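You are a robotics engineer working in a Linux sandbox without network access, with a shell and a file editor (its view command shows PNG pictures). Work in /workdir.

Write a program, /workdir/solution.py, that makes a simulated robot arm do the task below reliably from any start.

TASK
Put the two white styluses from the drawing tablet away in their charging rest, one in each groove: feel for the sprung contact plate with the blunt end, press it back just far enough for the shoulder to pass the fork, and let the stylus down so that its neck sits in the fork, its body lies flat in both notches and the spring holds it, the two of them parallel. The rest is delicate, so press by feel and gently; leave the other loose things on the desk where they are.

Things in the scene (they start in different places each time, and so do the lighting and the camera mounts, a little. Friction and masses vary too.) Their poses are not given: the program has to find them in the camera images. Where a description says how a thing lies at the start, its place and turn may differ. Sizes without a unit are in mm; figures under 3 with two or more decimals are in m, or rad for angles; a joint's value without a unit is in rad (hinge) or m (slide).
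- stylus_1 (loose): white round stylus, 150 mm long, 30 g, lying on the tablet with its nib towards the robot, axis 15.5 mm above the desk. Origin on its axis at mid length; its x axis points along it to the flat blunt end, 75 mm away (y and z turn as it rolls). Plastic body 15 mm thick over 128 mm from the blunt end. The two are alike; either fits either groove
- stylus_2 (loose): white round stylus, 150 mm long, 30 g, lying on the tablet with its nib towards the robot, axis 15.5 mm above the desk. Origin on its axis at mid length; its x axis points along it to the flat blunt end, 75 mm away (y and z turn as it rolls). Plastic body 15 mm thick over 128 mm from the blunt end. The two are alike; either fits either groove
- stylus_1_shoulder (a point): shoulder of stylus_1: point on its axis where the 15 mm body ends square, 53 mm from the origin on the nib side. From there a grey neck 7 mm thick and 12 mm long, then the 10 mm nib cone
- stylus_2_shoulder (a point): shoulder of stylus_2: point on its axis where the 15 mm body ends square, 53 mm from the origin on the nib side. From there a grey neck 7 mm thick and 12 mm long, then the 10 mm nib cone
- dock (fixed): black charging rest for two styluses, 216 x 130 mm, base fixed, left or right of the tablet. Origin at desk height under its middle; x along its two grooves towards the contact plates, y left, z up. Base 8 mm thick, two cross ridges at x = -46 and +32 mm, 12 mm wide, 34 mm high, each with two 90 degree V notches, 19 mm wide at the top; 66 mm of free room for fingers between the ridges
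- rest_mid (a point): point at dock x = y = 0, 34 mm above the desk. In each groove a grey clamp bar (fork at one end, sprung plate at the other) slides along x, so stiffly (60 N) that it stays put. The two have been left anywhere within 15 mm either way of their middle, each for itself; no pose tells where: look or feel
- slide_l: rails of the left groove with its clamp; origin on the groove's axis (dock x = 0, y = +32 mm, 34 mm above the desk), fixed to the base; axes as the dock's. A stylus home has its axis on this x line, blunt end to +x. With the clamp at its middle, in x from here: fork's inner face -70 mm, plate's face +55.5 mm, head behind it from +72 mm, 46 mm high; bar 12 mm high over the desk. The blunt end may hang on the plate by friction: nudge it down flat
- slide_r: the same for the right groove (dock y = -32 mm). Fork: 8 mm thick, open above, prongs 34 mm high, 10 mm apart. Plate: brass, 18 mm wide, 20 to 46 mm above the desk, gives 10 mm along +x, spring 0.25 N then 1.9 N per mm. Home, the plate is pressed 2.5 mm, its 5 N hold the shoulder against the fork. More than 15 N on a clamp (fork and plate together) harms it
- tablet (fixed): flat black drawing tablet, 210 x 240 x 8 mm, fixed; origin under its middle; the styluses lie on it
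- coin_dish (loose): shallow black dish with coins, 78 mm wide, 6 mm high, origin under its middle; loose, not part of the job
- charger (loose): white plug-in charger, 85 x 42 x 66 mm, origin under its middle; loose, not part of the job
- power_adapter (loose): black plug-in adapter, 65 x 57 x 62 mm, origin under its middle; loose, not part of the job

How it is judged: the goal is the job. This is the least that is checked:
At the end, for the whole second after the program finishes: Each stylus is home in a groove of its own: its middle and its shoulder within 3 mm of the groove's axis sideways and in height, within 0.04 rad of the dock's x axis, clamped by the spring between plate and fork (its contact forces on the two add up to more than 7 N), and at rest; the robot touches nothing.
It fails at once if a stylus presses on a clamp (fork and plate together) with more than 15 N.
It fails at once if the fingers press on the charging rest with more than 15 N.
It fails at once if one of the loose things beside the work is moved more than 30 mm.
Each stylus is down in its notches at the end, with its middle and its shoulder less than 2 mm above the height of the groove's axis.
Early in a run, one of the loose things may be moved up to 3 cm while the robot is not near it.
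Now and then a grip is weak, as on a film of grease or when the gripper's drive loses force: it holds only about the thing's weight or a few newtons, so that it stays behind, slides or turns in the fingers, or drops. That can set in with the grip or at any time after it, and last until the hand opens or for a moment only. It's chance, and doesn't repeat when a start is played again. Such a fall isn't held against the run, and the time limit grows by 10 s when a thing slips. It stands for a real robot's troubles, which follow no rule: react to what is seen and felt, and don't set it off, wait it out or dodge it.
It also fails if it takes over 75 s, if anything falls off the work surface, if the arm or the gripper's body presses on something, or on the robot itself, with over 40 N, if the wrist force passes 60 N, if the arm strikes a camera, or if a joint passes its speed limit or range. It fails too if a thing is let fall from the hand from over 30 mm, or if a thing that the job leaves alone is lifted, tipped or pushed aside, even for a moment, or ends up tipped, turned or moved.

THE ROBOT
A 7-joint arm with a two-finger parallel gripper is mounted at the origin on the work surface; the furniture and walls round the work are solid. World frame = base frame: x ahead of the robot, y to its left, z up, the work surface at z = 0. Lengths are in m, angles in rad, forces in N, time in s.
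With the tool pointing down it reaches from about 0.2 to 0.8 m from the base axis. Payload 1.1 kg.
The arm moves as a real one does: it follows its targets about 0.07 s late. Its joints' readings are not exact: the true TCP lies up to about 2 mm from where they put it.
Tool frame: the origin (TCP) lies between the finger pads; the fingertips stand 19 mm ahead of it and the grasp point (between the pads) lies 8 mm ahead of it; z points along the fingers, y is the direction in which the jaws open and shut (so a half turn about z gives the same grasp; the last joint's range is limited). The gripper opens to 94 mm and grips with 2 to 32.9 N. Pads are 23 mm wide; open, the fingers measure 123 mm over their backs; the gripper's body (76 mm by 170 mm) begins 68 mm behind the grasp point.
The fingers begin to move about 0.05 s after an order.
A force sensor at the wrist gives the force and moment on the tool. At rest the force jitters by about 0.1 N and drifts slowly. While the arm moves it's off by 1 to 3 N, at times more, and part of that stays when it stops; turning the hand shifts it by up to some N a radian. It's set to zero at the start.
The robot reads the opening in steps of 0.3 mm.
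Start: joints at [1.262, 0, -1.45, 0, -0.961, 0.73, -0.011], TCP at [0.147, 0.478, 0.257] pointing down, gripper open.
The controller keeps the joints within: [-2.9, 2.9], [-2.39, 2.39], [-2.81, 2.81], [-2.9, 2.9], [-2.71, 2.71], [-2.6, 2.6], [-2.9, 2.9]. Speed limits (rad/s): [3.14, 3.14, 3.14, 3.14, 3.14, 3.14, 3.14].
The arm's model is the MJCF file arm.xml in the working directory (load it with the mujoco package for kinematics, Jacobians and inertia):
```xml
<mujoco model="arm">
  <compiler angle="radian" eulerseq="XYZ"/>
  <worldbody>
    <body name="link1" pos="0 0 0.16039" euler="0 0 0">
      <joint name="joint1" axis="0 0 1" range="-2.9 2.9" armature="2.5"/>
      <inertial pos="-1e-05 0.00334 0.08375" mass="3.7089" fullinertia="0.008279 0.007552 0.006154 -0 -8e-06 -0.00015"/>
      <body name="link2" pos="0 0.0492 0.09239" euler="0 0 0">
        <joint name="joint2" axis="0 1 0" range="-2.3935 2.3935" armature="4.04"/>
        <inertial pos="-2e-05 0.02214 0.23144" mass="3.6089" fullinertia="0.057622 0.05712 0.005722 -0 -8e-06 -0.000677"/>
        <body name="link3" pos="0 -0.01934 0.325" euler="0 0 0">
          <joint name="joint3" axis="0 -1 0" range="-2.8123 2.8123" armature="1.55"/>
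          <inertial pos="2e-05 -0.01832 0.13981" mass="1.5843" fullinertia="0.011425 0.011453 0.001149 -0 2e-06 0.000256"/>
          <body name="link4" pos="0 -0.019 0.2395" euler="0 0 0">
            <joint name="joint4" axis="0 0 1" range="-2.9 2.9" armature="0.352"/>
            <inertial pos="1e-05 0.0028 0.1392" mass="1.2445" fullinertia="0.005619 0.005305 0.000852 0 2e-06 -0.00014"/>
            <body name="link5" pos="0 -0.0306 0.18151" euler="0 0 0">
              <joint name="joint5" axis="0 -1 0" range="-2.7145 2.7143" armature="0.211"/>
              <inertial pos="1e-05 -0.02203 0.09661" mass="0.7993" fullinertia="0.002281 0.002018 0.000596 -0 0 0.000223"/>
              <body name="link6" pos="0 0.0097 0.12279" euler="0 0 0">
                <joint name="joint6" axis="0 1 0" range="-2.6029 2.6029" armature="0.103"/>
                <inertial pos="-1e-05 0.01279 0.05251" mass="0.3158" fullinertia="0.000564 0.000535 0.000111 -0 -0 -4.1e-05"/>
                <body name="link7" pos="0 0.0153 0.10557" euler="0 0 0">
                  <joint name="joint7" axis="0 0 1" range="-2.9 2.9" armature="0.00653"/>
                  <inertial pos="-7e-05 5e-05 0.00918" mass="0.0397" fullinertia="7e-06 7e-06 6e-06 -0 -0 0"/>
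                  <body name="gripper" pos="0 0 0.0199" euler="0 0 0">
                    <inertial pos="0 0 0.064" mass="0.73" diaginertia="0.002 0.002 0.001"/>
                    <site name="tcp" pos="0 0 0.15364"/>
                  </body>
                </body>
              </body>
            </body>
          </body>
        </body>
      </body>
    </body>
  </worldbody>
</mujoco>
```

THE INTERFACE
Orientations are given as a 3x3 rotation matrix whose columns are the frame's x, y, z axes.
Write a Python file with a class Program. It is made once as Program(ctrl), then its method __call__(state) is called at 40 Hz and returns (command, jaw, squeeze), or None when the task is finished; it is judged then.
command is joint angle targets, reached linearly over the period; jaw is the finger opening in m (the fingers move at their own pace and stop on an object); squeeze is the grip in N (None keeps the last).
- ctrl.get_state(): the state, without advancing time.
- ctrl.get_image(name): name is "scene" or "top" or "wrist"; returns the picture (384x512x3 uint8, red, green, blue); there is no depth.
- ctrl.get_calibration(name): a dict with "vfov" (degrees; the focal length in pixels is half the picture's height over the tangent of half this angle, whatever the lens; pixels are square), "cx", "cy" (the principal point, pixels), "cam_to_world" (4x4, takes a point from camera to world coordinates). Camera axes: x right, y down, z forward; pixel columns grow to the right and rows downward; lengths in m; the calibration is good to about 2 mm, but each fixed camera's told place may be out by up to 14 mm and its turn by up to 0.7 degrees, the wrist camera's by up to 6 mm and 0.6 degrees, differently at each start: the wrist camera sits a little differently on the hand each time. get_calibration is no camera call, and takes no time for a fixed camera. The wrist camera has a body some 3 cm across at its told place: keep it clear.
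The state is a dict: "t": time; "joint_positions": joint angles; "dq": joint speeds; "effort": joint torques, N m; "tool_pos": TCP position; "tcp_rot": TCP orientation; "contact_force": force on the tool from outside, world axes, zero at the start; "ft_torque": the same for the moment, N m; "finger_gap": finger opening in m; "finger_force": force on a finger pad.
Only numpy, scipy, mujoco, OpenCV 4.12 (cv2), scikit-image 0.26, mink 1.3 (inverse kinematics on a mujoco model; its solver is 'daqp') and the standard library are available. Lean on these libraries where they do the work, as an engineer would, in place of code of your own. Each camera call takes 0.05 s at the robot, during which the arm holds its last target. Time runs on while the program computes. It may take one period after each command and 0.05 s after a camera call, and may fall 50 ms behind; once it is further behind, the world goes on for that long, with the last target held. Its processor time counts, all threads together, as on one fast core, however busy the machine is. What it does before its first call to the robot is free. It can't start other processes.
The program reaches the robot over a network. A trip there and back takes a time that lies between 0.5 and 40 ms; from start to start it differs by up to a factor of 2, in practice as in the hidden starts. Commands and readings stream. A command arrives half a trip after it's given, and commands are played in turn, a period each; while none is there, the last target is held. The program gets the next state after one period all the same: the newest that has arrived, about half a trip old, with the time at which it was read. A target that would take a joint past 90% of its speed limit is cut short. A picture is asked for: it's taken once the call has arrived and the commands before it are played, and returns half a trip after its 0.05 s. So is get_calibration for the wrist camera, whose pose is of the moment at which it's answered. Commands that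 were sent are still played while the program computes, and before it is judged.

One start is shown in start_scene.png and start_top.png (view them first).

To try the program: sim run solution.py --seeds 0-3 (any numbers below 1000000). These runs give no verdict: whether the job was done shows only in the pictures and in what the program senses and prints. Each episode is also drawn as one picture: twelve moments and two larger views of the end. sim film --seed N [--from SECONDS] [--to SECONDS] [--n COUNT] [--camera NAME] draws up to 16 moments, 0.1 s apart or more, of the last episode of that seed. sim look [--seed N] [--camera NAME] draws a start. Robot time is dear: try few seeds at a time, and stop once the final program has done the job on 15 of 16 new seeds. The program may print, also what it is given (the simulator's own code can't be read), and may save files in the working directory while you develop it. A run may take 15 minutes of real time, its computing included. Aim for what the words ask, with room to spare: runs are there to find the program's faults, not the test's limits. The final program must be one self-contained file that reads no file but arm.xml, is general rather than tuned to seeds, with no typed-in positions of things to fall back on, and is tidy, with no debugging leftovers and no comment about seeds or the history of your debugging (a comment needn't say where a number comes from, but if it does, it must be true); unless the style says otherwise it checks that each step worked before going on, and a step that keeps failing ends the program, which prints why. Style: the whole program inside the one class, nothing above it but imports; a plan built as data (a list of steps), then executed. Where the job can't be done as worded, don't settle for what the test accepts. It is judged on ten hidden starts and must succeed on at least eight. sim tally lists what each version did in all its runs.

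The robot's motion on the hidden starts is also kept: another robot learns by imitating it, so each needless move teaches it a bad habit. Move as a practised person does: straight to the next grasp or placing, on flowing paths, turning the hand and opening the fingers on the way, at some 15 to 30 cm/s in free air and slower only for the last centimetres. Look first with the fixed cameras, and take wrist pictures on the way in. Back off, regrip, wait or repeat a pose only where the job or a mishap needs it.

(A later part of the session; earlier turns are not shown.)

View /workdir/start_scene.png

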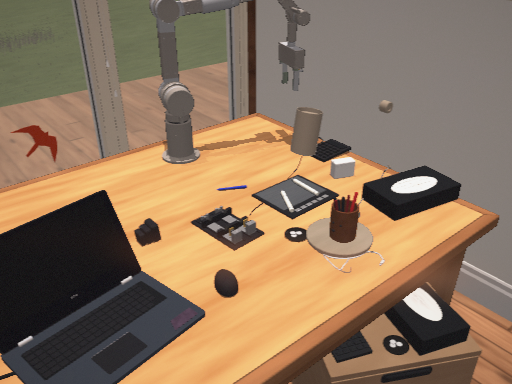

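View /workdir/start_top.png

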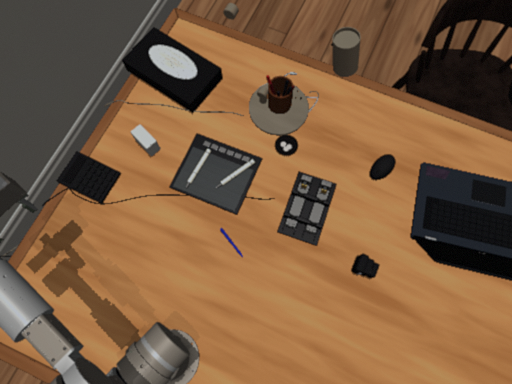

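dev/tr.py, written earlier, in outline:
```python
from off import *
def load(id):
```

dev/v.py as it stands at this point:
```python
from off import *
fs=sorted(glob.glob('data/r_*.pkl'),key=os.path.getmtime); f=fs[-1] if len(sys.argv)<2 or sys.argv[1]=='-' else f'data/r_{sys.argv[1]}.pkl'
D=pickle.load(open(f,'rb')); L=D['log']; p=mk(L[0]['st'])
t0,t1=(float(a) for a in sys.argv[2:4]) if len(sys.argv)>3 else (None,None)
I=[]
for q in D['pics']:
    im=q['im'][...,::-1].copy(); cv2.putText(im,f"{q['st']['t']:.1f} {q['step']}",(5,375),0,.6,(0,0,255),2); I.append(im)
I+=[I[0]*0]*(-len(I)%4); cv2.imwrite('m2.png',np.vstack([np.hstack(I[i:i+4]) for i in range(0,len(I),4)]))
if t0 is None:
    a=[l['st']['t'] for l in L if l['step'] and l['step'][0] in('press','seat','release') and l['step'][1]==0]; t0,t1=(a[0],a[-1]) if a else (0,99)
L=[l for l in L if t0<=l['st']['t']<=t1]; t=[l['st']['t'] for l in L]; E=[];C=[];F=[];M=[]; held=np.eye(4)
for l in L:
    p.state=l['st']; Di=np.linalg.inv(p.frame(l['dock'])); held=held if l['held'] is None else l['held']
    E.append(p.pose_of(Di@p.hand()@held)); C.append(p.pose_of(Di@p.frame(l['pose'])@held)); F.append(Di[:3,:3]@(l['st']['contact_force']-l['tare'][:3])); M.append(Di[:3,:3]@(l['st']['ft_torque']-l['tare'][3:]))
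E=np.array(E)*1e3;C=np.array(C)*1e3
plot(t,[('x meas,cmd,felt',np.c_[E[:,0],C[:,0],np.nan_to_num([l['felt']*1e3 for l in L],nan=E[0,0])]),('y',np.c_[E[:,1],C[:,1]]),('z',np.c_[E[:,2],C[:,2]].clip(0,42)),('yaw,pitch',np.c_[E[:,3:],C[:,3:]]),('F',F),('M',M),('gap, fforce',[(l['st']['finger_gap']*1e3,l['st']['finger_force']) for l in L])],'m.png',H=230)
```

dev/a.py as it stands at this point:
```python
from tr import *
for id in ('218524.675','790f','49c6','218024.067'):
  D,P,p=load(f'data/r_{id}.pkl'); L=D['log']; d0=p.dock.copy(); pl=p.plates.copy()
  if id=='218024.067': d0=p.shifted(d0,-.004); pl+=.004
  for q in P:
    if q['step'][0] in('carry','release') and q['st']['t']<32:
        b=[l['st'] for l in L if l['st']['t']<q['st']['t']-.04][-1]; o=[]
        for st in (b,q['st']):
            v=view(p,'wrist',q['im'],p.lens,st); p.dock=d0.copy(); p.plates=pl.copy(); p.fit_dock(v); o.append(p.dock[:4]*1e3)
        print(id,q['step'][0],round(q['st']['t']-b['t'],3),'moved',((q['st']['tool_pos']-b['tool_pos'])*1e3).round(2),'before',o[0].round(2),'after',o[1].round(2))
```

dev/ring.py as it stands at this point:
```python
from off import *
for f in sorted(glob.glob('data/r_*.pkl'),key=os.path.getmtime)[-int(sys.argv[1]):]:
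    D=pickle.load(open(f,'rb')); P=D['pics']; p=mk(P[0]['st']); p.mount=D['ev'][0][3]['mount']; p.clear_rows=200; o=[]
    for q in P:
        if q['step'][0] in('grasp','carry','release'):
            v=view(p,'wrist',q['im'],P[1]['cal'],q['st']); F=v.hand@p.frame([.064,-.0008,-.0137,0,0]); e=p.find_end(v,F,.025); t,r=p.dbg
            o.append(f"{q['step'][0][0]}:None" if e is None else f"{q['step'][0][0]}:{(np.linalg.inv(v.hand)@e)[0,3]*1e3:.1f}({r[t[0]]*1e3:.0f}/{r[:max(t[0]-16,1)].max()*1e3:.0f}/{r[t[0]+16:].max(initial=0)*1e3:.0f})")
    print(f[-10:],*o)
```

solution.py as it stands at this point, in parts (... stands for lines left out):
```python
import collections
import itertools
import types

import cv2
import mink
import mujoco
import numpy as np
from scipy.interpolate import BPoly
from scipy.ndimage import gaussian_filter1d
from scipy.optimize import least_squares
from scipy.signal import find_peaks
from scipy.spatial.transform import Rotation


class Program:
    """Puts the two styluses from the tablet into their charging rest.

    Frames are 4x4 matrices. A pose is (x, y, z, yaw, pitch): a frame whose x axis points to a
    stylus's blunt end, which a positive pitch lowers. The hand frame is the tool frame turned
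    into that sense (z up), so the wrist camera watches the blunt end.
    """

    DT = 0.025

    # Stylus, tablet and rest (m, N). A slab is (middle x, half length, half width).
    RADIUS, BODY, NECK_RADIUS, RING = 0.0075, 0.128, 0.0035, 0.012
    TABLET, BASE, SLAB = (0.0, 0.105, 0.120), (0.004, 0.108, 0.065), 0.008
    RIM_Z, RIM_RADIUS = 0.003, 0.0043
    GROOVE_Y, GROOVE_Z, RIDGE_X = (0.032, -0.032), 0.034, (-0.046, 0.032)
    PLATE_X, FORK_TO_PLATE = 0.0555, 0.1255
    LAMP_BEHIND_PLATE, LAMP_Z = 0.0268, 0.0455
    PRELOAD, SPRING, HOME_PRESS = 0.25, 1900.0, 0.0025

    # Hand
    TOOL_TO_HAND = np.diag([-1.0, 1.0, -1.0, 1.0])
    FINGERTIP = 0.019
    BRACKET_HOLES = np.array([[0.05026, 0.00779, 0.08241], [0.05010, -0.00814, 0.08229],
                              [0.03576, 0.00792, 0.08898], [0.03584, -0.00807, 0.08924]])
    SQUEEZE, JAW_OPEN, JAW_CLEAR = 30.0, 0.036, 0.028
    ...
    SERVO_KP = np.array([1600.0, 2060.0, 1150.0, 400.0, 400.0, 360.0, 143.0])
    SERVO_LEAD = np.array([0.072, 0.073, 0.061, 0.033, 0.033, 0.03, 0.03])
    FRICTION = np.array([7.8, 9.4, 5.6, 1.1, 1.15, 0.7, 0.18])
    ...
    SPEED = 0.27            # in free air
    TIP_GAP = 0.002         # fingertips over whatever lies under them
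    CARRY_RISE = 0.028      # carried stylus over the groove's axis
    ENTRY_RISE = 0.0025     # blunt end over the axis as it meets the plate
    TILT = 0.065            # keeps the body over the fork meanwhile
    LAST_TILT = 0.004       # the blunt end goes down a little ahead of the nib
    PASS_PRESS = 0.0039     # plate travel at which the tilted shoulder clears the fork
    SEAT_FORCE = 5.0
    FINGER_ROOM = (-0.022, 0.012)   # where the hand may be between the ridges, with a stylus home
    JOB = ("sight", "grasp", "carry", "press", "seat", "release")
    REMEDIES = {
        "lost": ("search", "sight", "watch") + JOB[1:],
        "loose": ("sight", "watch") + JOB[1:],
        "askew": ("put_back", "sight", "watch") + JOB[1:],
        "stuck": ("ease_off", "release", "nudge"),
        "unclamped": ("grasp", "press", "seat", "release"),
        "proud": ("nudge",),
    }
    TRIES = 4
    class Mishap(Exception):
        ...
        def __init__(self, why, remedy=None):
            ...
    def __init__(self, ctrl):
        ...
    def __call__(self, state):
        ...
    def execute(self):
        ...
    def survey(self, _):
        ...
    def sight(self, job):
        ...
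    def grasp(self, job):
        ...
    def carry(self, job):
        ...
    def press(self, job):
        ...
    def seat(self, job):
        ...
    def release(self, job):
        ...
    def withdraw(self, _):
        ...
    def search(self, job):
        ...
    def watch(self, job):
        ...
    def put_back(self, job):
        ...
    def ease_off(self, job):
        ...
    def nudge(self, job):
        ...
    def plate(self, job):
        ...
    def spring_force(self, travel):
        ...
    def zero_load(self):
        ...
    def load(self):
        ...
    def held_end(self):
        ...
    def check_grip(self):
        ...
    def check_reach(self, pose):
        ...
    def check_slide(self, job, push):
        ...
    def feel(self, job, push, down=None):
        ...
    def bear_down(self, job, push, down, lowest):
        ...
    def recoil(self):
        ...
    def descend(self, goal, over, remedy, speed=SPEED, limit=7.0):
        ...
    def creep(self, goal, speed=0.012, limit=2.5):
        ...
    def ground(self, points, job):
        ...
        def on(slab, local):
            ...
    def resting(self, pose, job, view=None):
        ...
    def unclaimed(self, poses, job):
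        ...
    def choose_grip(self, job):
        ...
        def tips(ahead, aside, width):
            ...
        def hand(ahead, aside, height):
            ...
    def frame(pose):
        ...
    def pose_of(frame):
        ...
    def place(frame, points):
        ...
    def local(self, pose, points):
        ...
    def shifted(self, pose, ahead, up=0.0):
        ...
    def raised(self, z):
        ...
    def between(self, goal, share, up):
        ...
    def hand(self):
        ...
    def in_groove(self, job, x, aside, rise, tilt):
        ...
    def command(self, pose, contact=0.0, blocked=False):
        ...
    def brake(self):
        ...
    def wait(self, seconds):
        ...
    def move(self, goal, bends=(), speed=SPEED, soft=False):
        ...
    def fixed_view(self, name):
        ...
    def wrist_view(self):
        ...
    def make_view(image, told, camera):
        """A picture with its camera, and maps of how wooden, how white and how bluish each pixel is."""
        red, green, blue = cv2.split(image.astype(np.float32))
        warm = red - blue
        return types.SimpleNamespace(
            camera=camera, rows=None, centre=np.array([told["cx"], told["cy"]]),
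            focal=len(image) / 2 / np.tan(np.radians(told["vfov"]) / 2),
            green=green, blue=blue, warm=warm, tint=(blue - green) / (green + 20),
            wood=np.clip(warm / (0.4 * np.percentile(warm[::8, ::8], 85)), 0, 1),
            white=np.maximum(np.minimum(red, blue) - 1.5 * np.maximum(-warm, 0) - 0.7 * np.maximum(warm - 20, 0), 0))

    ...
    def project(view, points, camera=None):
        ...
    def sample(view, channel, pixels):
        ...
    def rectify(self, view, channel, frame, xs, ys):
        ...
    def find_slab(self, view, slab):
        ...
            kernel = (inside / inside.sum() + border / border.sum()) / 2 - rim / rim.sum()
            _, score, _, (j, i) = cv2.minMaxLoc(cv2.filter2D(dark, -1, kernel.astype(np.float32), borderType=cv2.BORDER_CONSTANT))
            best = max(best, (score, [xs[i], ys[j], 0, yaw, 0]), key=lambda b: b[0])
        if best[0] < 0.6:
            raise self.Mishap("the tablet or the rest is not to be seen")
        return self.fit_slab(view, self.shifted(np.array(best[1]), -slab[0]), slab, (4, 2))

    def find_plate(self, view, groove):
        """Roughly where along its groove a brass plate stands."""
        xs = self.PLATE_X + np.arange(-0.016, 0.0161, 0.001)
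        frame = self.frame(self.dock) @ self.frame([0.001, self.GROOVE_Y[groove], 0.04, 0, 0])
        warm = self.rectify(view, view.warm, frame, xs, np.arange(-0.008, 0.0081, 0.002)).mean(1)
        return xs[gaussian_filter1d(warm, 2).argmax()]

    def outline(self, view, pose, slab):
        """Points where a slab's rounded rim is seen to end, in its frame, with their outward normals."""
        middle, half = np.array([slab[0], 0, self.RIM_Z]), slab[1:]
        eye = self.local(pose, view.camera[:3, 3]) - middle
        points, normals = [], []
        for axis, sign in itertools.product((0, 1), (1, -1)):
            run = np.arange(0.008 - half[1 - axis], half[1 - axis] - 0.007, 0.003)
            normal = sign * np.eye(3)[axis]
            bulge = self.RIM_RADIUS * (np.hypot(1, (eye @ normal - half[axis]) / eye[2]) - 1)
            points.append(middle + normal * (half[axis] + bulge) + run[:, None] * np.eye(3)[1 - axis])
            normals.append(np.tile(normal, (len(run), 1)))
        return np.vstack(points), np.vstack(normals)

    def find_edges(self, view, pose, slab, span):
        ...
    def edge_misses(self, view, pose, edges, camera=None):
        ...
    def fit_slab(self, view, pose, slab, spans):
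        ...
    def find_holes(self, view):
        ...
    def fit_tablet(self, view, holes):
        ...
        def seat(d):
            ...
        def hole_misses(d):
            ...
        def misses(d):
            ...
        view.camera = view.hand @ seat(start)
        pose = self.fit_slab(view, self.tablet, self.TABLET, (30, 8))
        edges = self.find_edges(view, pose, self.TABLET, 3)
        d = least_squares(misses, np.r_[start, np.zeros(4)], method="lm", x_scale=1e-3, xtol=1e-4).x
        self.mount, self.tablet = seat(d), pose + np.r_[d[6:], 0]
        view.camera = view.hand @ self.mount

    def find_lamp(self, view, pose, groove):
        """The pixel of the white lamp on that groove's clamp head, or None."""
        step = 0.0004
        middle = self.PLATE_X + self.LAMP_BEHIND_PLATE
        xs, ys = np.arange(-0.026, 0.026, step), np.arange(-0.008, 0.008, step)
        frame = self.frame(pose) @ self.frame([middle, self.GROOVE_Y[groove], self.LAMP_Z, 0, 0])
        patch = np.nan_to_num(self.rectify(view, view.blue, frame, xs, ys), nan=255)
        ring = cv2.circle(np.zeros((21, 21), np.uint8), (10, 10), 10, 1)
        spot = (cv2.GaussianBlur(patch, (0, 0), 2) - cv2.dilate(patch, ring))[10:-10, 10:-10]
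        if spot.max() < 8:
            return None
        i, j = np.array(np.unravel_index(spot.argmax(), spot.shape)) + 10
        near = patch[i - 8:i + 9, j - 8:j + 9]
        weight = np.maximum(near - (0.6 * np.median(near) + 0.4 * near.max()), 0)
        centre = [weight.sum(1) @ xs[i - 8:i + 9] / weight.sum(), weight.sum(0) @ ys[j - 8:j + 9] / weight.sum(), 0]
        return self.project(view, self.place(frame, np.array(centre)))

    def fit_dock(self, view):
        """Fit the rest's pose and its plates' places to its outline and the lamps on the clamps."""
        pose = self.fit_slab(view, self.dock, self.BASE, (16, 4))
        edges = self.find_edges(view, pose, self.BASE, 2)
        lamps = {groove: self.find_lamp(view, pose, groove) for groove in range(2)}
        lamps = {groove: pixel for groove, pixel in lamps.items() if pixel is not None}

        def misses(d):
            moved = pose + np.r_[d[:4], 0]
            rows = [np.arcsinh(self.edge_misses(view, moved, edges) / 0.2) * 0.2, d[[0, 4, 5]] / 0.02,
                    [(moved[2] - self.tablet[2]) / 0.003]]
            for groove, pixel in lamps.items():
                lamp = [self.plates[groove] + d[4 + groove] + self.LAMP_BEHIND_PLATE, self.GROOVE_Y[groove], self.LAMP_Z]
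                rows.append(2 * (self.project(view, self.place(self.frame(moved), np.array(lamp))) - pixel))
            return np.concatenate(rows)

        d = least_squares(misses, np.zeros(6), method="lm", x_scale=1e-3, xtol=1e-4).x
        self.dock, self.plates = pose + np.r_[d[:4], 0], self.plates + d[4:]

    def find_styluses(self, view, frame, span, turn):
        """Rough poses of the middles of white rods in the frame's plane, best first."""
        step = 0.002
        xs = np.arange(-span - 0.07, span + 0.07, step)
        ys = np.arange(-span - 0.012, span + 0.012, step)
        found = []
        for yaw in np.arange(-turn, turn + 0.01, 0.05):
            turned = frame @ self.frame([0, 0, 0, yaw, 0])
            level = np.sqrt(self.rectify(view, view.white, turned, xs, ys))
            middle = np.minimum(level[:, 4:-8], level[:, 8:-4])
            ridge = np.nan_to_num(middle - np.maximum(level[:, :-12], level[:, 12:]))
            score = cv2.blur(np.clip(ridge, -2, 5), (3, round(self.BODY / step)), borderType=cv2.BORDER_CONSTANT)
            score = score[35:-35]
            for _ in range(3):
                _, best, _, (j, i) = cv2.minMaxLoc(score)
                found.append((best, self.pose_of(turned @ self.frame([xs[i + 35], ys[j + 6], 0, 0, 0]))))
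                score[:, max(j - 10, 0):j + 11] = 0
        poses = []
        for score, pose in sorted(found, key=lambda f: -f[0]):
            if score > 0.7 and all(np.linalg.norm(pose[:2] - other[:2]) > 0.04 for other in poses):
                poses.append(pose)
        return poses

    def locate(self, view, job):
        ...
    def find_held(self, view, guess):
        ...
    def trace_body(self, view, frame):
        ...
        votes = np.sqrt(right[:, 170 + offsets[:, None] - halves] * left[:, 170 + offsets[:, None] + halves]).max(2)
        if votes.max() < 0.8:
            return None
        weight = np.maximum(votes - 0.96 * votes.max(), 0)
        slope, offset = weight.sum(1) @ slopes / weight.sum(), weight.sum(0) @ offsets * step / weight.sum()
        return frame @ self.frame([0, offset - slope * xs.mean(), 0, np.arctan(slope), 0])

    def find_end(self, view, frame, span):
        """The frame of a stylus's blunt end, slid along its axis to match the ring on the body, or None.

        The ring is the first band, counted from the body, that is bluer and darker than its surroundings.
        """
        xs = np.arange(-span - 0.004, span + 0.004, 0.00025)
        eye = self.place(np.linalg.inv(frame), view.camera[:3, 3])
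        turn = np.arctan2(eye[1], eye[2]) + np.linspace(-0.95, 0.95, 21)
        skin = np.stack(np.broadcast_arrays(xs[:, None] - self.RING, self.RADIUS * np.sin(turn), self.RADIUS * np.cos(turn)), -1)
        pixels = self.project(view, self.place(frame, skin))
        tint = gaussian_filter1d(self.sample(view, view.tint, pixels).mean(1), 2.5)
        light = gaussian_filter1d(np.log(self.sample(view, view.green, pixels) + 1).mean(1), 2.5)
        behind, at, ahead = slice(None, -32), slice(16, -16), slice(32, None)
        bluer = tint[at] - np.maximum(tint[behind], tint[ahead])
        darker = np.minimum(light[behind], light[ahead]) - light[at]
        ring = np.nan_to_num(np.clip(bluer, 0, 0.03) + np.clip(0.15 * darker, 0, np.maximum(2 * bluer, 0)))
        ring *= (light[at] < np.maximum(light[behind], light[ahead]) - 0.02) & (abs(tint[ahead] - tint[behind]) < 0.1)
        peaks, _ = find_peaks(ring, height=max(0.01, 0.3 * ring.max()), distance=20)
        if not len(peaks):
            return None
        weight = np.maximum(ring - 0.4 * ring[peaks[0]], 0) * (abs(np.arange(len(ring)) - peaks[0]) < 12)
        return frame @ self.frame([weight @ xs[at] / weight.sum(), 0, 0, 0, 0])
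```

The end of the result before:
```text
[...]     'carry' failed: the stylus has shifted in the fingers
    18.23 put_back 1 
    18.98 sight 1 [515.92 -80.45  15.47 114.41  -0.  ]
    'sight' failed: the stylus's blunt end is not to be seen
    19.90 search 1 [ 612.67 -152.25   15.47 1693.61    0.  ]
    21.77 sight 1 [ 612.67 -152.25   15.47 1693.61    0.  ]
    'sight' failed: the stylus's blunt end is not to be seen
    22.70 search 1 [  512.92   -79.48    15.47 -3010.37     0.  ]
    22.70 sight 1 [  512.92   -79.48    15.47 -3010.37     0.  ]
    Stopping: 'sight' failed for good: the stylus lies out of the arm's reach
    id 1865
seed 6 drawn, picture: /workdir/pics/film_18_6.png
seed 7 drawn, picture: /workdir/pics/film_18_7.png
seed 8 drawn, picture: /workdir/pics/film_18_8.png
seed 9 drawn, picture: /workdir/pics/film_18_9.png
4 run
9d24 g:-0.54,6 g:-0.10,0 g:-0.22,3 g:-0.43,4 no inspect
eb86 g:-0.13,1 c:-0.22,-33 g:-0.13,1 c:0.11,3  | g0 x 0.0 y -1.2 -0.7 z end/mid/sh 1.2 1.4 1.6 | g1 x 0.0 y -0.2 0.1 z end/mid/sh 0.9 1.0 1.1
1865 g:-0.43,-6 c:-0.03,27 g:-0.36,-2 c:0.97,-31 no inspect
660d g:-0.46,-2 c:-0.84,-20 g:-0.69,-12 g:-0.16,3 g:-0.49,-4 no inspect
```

```bash
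cd /workdir/dev; cat > pp.py <<'E'
from tr import *
I=[]
for a in sys.argv[1:]:
  id,ts=a.split(':'); D=pickle.load(open(f'data/r_{id}.pkl','rb')); P=D['pics']
  for t in map(float,ts.split(',')):
    q=min(P,key=lambda q:abs(q['st']['t']-t)); im=cv2.resize(q['im'][0:240,130:370,::-1],None,fx=2,fy=2,interpolation=cv2.INTER_CUBIC); cv2.putText(im,f"{id} {t} {q['step']}",(5,470),0,.6,(0,0,255),2); I.append(im)
I+=[I[0]*0]*(-len(I)%4)
cv2.imwrite('m2.png',np.vstack([np.hstack(I[i:i+4]) for i in range(0,len(I),4)]))
E
python pp.py 9d24:2.85,4.75,6.25,9.1 660d:6.4,10.45,15.35,18.3 1865:6.6,10.5,15.65,18.9 eb86:6.2,10.3,15.1,19.15; python v.py 660d 7 22.5; cp ../m.png ../m3.png; python pp.py 9d24:2.85,4.75,6.25,9.1 660d:6.4,10.45,15.35,18.3 1865:6.6,10.5,15.65,18.9 eb86:6.2,10.3,15.1,19.15
```

View /workdir/m2.png

View /workdir/m3.png

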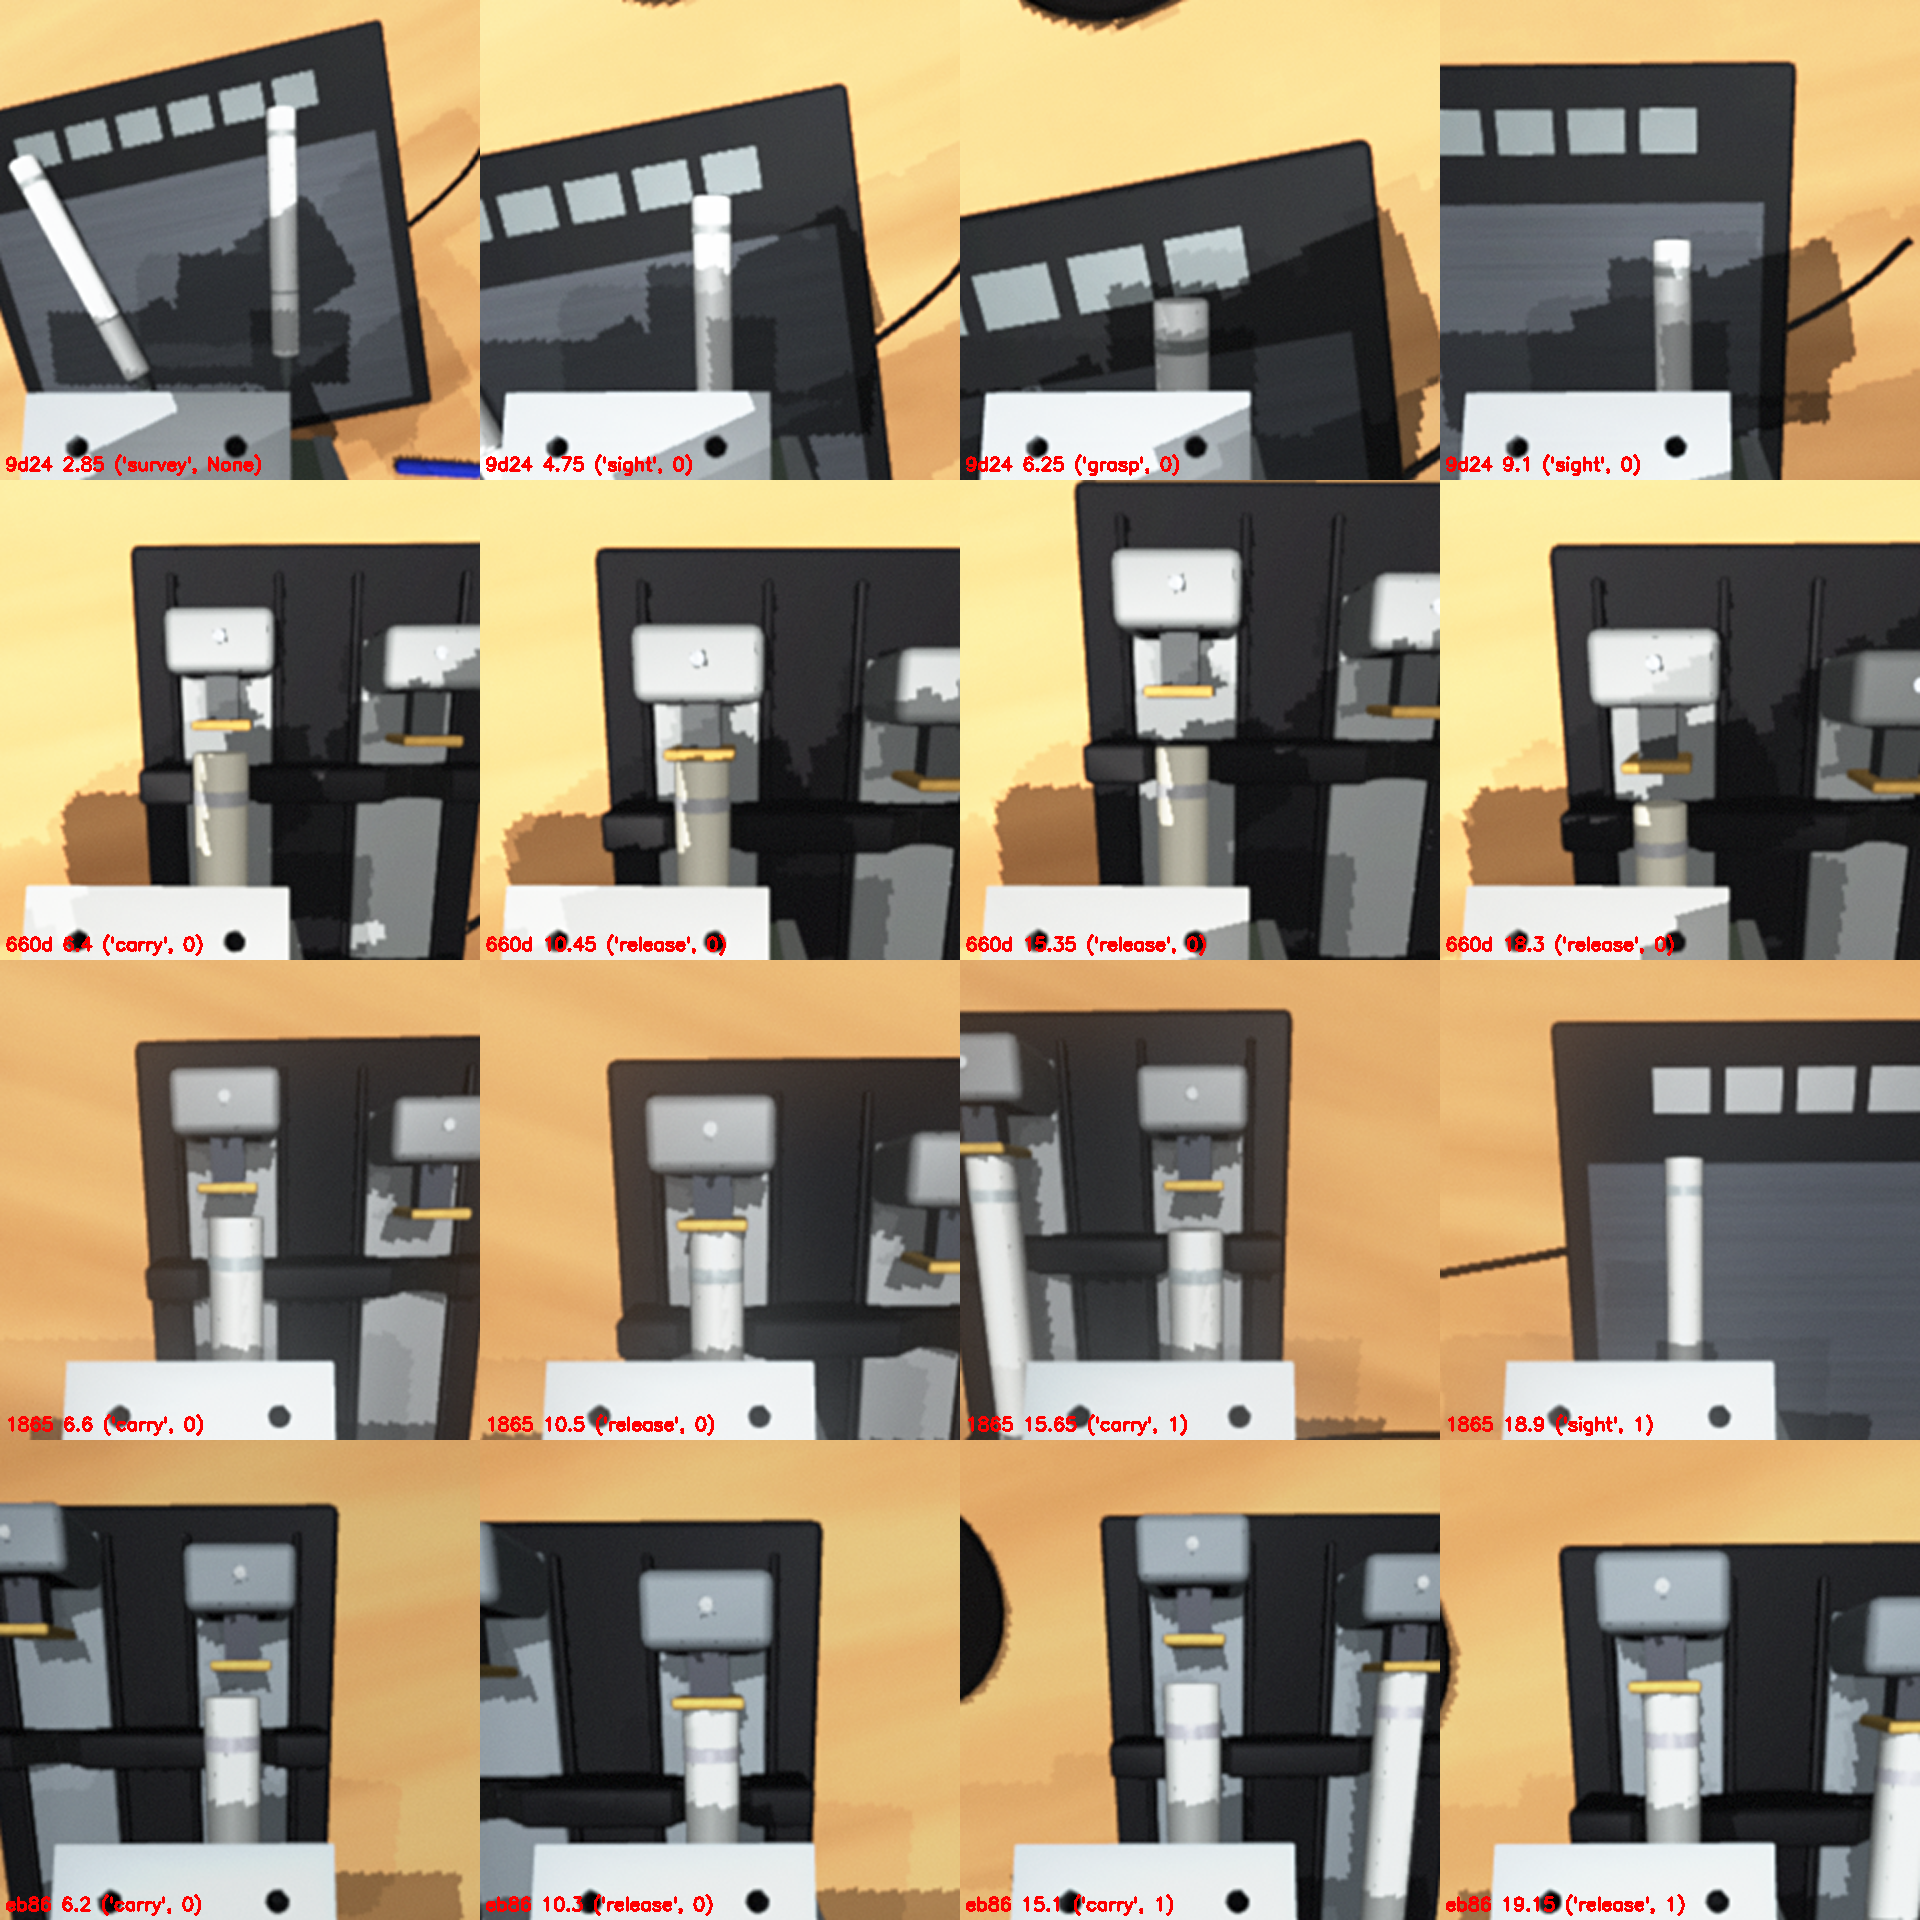

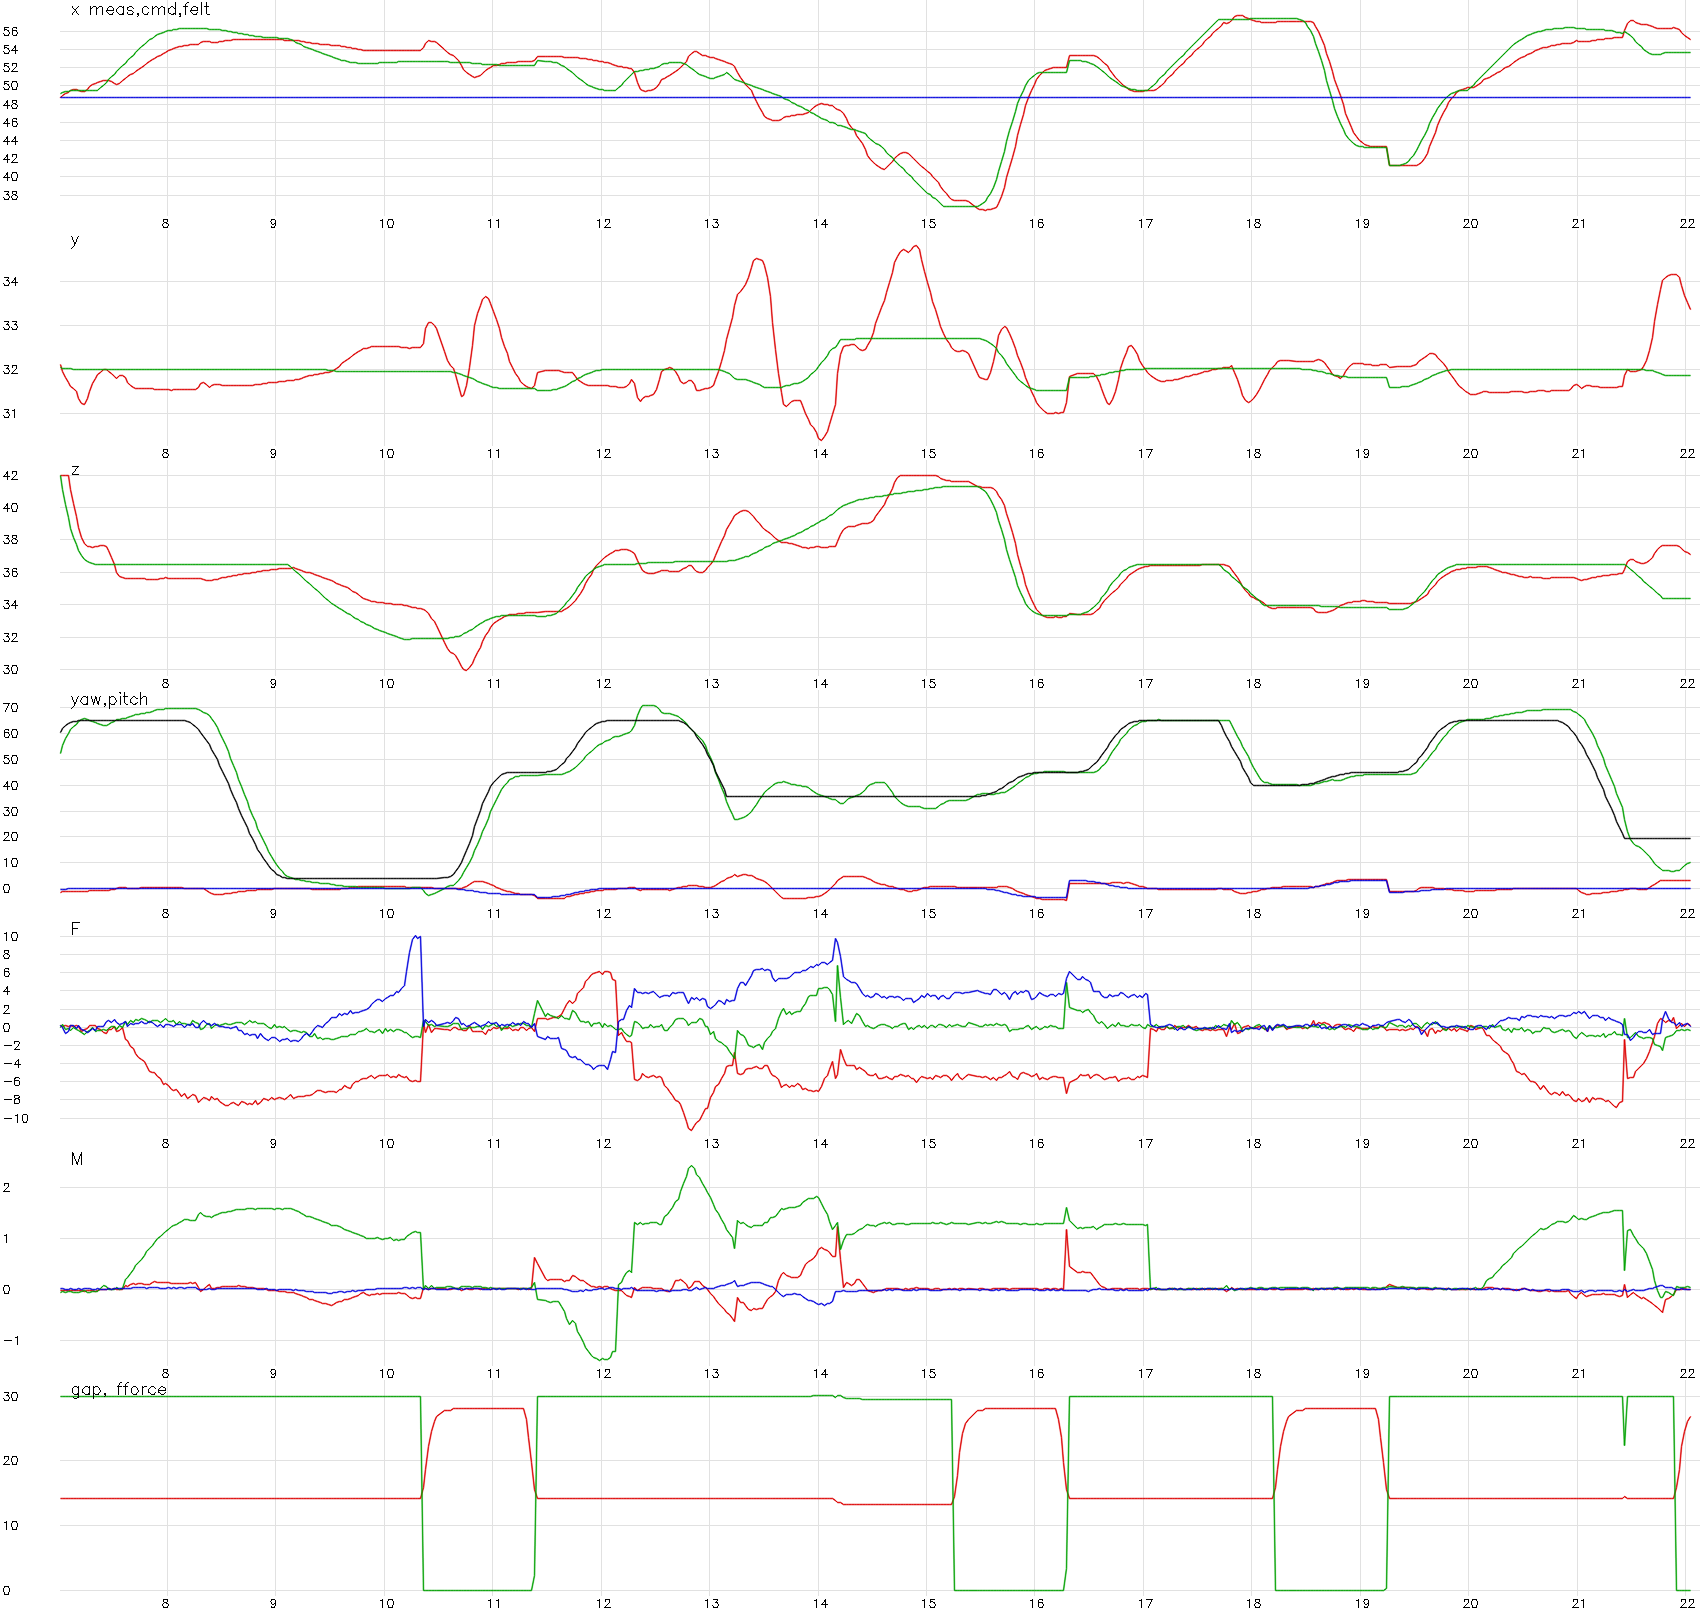

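```bash
cd /workdir; python - <<'E'
s=open('solution.py').read()
def between(a,b,new):
    global s
    i=s.index(a); j=s.index(b,i) if b else len(s); s=s[:i]+new+s[j:]
def rep(a,b):
    global s
    assert s.count(a)==1,(s.count(a),a); s=s.replace(a,b)
between("    def find_end(",None,'''    def find_end(self, view, frame, span):
        """How well a blunt end shows on the frame's x axis within `span` of its origin, and where (x).

        It counts the edge of the end, the two edges of the dark ring behind it, and that the
        body's sides run up to the end and no further. Each cue saturates, as shadows can fake any one.
        """
        step = 0.00025
        xs = np.arange(-span - 0.02, span + 0.01, step)
        eye = self.place(np.linalg.inv(frame), view.camera[:3, 3])
        facing = np.arctan2(eye[1], eye[2])
        turn = facing + np.linspace(-0.95, 0.95, 21)
        skin = np.stack(np.broadcast_arrays(xs[:, None], self.RADIUS * np.sin(turn), self.RADIUS * np.cos(turn)), -1)
        light = np.log(self.sample(view, view.green, self.project(view, self.place(frame, skin))) + 20)
        rise = np.nan_to_num(np.tanh(gaussian_filter1d(light, (2.0), axis=0, order=1) / 0.012))

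        ys = np.arange(-0.012, 0.0121, step)
        strip = np.log(self.rectify(view, view.white, frame, xs, ys / np.cos(facing)) + 20)
        slope = np.tanh(abs(gaussian_filter(strip, (3, 2), order=(0, 1))) / 0.02)
        sides = np.nan_to_num(np.minimum(*[slope[:, abs(ys - side * (self.RADIUS + step)) < 0.0008].max(1) for side in (1, -1)]))

        at = np.flatnonzero(abs(xs) <= span)
        edge, across = rise.mean(1), abs(rise).mean(1)
        near, far = (round(distance / step) for distance in self.RING)
        run = np.cumsum(sides)
        score = (edge[at - near] - edge[at - far] + across[at]
                 + (run[at] - run[at - 48]) / 24 - (run[at + 32] - run[at]) / 32)
        weight = np.maximum(score - score.max() + 0.5, 0) * (abs(at - at[score.argmax()]) < 8)
        self.dbg = score
        return score.max(), weight @ xs[at] / weight.sum()
''')
rep("0.0075, 0.128, 0.0035, 0.012","0.0075, 0.128, 0.0035, (0.010, 0.014)")
rep("import gaussian_filter1d","import gaussian_filter, gaussian_filter1d"); rep("from scipy.signal import find_peaks\n","")
between("    def find_plate(","    def outline(",'''    def find_plate(self, view, groove):
        """The x of a brass plate's face, from the edge of its top that is turned away from the camera; or None."""
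        step = 0.00025
        xs = self.PLATE_X + np.arange(-0.024, 0.03, step)
        frame = self.frame(self.dock) @ self.frame([0, self.GROOVE_Y[groove], self.PLATE_TOP, 0, 0])
        warm = self.rectify(view, view.warm, frame, xs, np.arange(-0.007, 0.0071, 0.001)).mean(1)
        warm = np.nan_to_num(warm - np.nanmedian(warm)) if np.isfinite(warm).any() else np.zeros(len(xs))
        peak = warm[20:-20].argmax() + 20
        if warm[peak] < 20:
            return None
        way = 1 if self.local(self.dock, view.camera[:3, 3])[0] < xs[peak] else -1
        flank = warm[peak + way * np.arange(20)] / warm[peak]
        edge = xs[peak] + way * step * np.interp(-0.5, -np.minimum.accumulate(flank), np.arange(20))
        return edge - self.PLATE_THICK * (way > 0)

''')
rep("    LAMP_BEHIND_PLATE, LAMP_Z = 0.0268, 0.0455\n",""); rep("PLATE_X, FORK_TO_PLATE = 0.0555, 0.1255","PLATE_X, PLATE_TOP, PLATE_THICK, FORK_TO_PLATE = 0.0555, 0.046, 0.003, 0.1255")
between("    def find_lamp(","    def find_styluses",'''    def fit_dock(self, view):
        """Fit the rest's pose, its height included, to its outline."""
        pose = self.fit_slab(view, self.dock, self.BASE, (16, 4))
        edges = self.find_edges(view, pose, self.BASE, 2)

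        def misses(d):
            outline = self.edge_misses(view, pose + np.r_[d, 0], edges)
            return np.r_[np.arcsinh(outline / 0.2) * 0.2, d / 0.01, (pose[2] + d[2] - self.tablet[2]) / 0.002]

        self.dock = pose + np.r_[least_squares(misses, np.zeros(4), method="lm", x_scale=1e-3, xtol=1e-4).x, 0]

''')
rep("green=green, blue=blue, warm=warm, tint=(blue - green) / (green + 20),","green=green, warm=warm,")
rep("how wooden, how white and how bluish","how warm, how wooden and how white")
open('solution.py','w').write(s)
E
cd dev; cat > ring.py <<'E'
from tr import *
for f in sorted(glob.glob('data/r_*.pkl'),key=os.path.getmtime)[-int(sys.argv[1]):]:
    D,P,p=load(f); o=[]; L=D['log']
    if len(f)>16: continue
    p.state=P[1]['st']; p.mount=np.linalg.inv(p.hand())@p.lens['cam_to_world']; w=view(p,'wrist',P[1]['im'],p.lens,P[1]['st']); w.rows=None; h=p.find_holes(w); p.fit_tablet(view(p,'wrist',P[2]['im'],p.lens,P[2]['st']),h)
    top=view(p,'top',P[0]['im'],P[0]['cal'],P[0]['st']); d=p.dock.copy(); p.dock=p.find_slab(top,p.BASE); o.append('top %s'%[round(p.find_plate(top,g)*1e3,1).item() for g in (0,1)]); p.dock=d
    def sc(v,F,span):
        s,x=p.find_end(v,F,span); r=p.dbg; k=abs(np.arange(len(r))-r.argmax())>10; return x*1e3,f'({s:.1f}/{r[k].max():.1f})'
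    for q in P[2:]:
        n=q['step'][0]; st=[l['st'] for l in L if l['st']['t']<q['st']['t']-.04][-1] if f[-8:-4] in('49c6','790f') else q['st']
        v=view(p,'wrist',q['im'],p.lens,st)
        if n in('grasp','carry'):
            x,t=sc(v,v.hand@p.frame([.064,0,-.0135,0,0]),.02); o.append(f'{n[0]}:{64+x:.1f}{t}')
        if n=='carry': p.fit_dock(v)
        if n in('carry','release'):
            g=int(p.local(p.dock,v.hand[:3,3])[1]<0); pl=p.find_plate(v,g); o.append(f'P{g}:{pl*1e3:.1f}' if pl else 'P:None')
            if n=='carry': o.append(f'z{(p.dock[2]-p.tablet[2])*1e3:.1f}')
            if n=='release': x,t=sc(v,p.frame(p.dock)@p.frame([p.plates[g],p.GROOVE_Y[g],.034,0,0]),.015); o.append(f'r:{p.plates[g]*1e3+x:.1f}{t}')
        if n in('survey','sight'):
            e=[e for e in D['ev'] if e[0]=='sight' and e[2]>=q['st']['t']-.01][0]; S=e[3]['styluses'][e[1]]; l=p.trace_body(v,p.frame(p.shifted(S,.064)))
            if l is None: o.append('S:None')
            else: x,t=sc(v,l,.03); o.append(f'S:{x:.1f}{t}')
    print(f[-8:-4],*o)
E
python ring.py 20
```

```text
49c6 top [43.0, 69.4] S:-1.8(4.5/2.5) g:67.5(4.7/2.1) c:67.4(4.5/2.1) P1:69.3 z-0.0 P1:71.9 r:71.5(4.1/2.2) S:-0.4(4.6/1.9) g:58.8(4.7/2.0) c:58.8(4.6/2.7) P0:42.9 z0.2 P0:45.5 r:45.0(4.0/2.2)
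790f top [61.5, 58.6] S:-1.3(4.4/2.5) g:63.5(4.7/2.5) c:63.5(4.3/2.7) P1:57.3 z-0.3 P1:59.9 r:59.5(3.6/2.3) S:0.4(4.0/2.5) g:64.8(3.5/2.5) S:0.4(3.9/2.7) g:65.3(3.1/2.8) c:64.6(4.5/2.6) P1:57.4 z-0.4 P1:59.9 r:59.2(3.7/2.3) S:0.6(4.0/2.8) g:65.2(3.5/2.5) c:65.1(4.4/2.7) P1:57.5 z-0.3 P1:59.9 r:59.6(3.7/2.6) S:-0.9(4.0/2.7) g:50.1(2.0/2.0) c:60.7(2.4/2.0) P1:57.4 z-0.4 P1:58.6 r:55.4(3.2/2.6) S:0.6(4.0/2.8) g:75.5(3.0/2.4) c:61.3(4.3/3.1) P1:57.4 z-0.4 P:None r:64.1(3.4/2.2) S:0.0(4.2/2.9) g:81.8(2.8/2.6) c:63.9(2.8/2.0) P1:57.4 z-0.5 P1:59.8 r:44.5(2.2/1.8)
19f4 top [61.5, 58.6] S:-0.9(4.3/2.4) g:63.9(4.7/2.2) c:64.0(4.3/2.7) P1:57.3 z-0.4 P1:59.9 r:59.5(3.5/2.6) S:0.1(4.3/2.4) g:65.6(4.5/2.2) c:65.4(4.3/2.2) P0:60.4 z0.3 P0:63.0 r:62.6(3.6/2.4)
1299 top [45.2, 53.5] S:-2.2(4.4/1.9) g:58.4(4.6/2.4) c:58.3(4.4/3.7) P0:44.0 z0.1 P0:46.7 r:46.1(4.1/2.2) S:-5.6(2.4/2.3) g:62.1(4.7/2.4) c:62.0(4.5/3.1) P1:52.3 z0.4 P1:55.0 r:54.8(4.2/2.2)
d1d1 top [70.6, 60.3] S:-2.5(3.8/2.1) g:67.2(4.8/2.0) c:67.1(4.2/3.0) P0:70.0 z0.3 P0:72.4 r:72.5(4.4/2.1) S:-2.0(3.9/2.1) g:63.6(4.3/2.2) c:63.5(4.7/2.3) P1:59.9 z0.3 P1:62.6 r:62.4(4.4/1.9)
5203 top [40.9, 60.5] S:-2.1(4.2/2.7) g:57.4(4.8/2.2) c:57.4(4.6/2.6) P0:41.5 z0.2 P0:44.0 r:43.6(4.3/2.9) S:-1.1(4.6/2.0) g:64.5(4.0/2.1) c:65.3(4.4/3.2) P1:60.9 z0.2 P1:63.8 r:62.7(3.5/2.7)
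9d24 top [56.6, 66.7] S:0.5(4.4/2.2) S:-14.9(4.1/2.0) g:53.6(4.4/3.0) S:-14.6(4.3/2.6) S:-4.8(3.5/3.0) g:64.7(3.4/2.6) S:-29.4(3.1/3.1) g:67.7(3.1/2.4) S:-29.6(3.4/2.9) g:68.7(3.1/2.3)
eb86 top [68.7, 58.5] S:0.1(4.0/2.1) g:65.4(4.6/2.0) c:65.3(4.2/2.8) P1:57.3 z0.1 P1:60.0 r:59.9(4.0/2.7) S:-0.1(4.1/2.2) g:68.7(4.5/2.1) c:68.6(4.0/2.4) P0:67.4 z0.3 P0:70.2 r:70.1(3.6/2.4)
1865 top [61.8, 53.7] S:0.2(4.1/1.8) g:65.6(4.6/2.0) c:65.6(3.7/2.8) P0:60.8 z0.1 P0:63.4 r:63.3(4.0/2.6) S:0.1(4.4/1.9) g:62.3(4.5/1.9) c:62.0(4.3/2.8) P1:52.3 z-0.2 S:-0.0(4.4/2.2) S:-9.3(3.3/2.9)
660d top [52.3, 46.9] S:-0.0(3.7/2.5) g:62.6(4.7/2.0) c:62.6(4.1/3.7) P0:50.9 z0.1 P0:53.5 r:53.3(4.0/2.8) g:62.8(3.8/3.2) P0:50.9 r:37.8(4.6/3.2) g:48.7(4.6/3.7) P0:51.2 r:41.6(4.7/2.8) g:62.3(4.5/2.5) P0:53.2 r:66.8(3.4/2.6)
```

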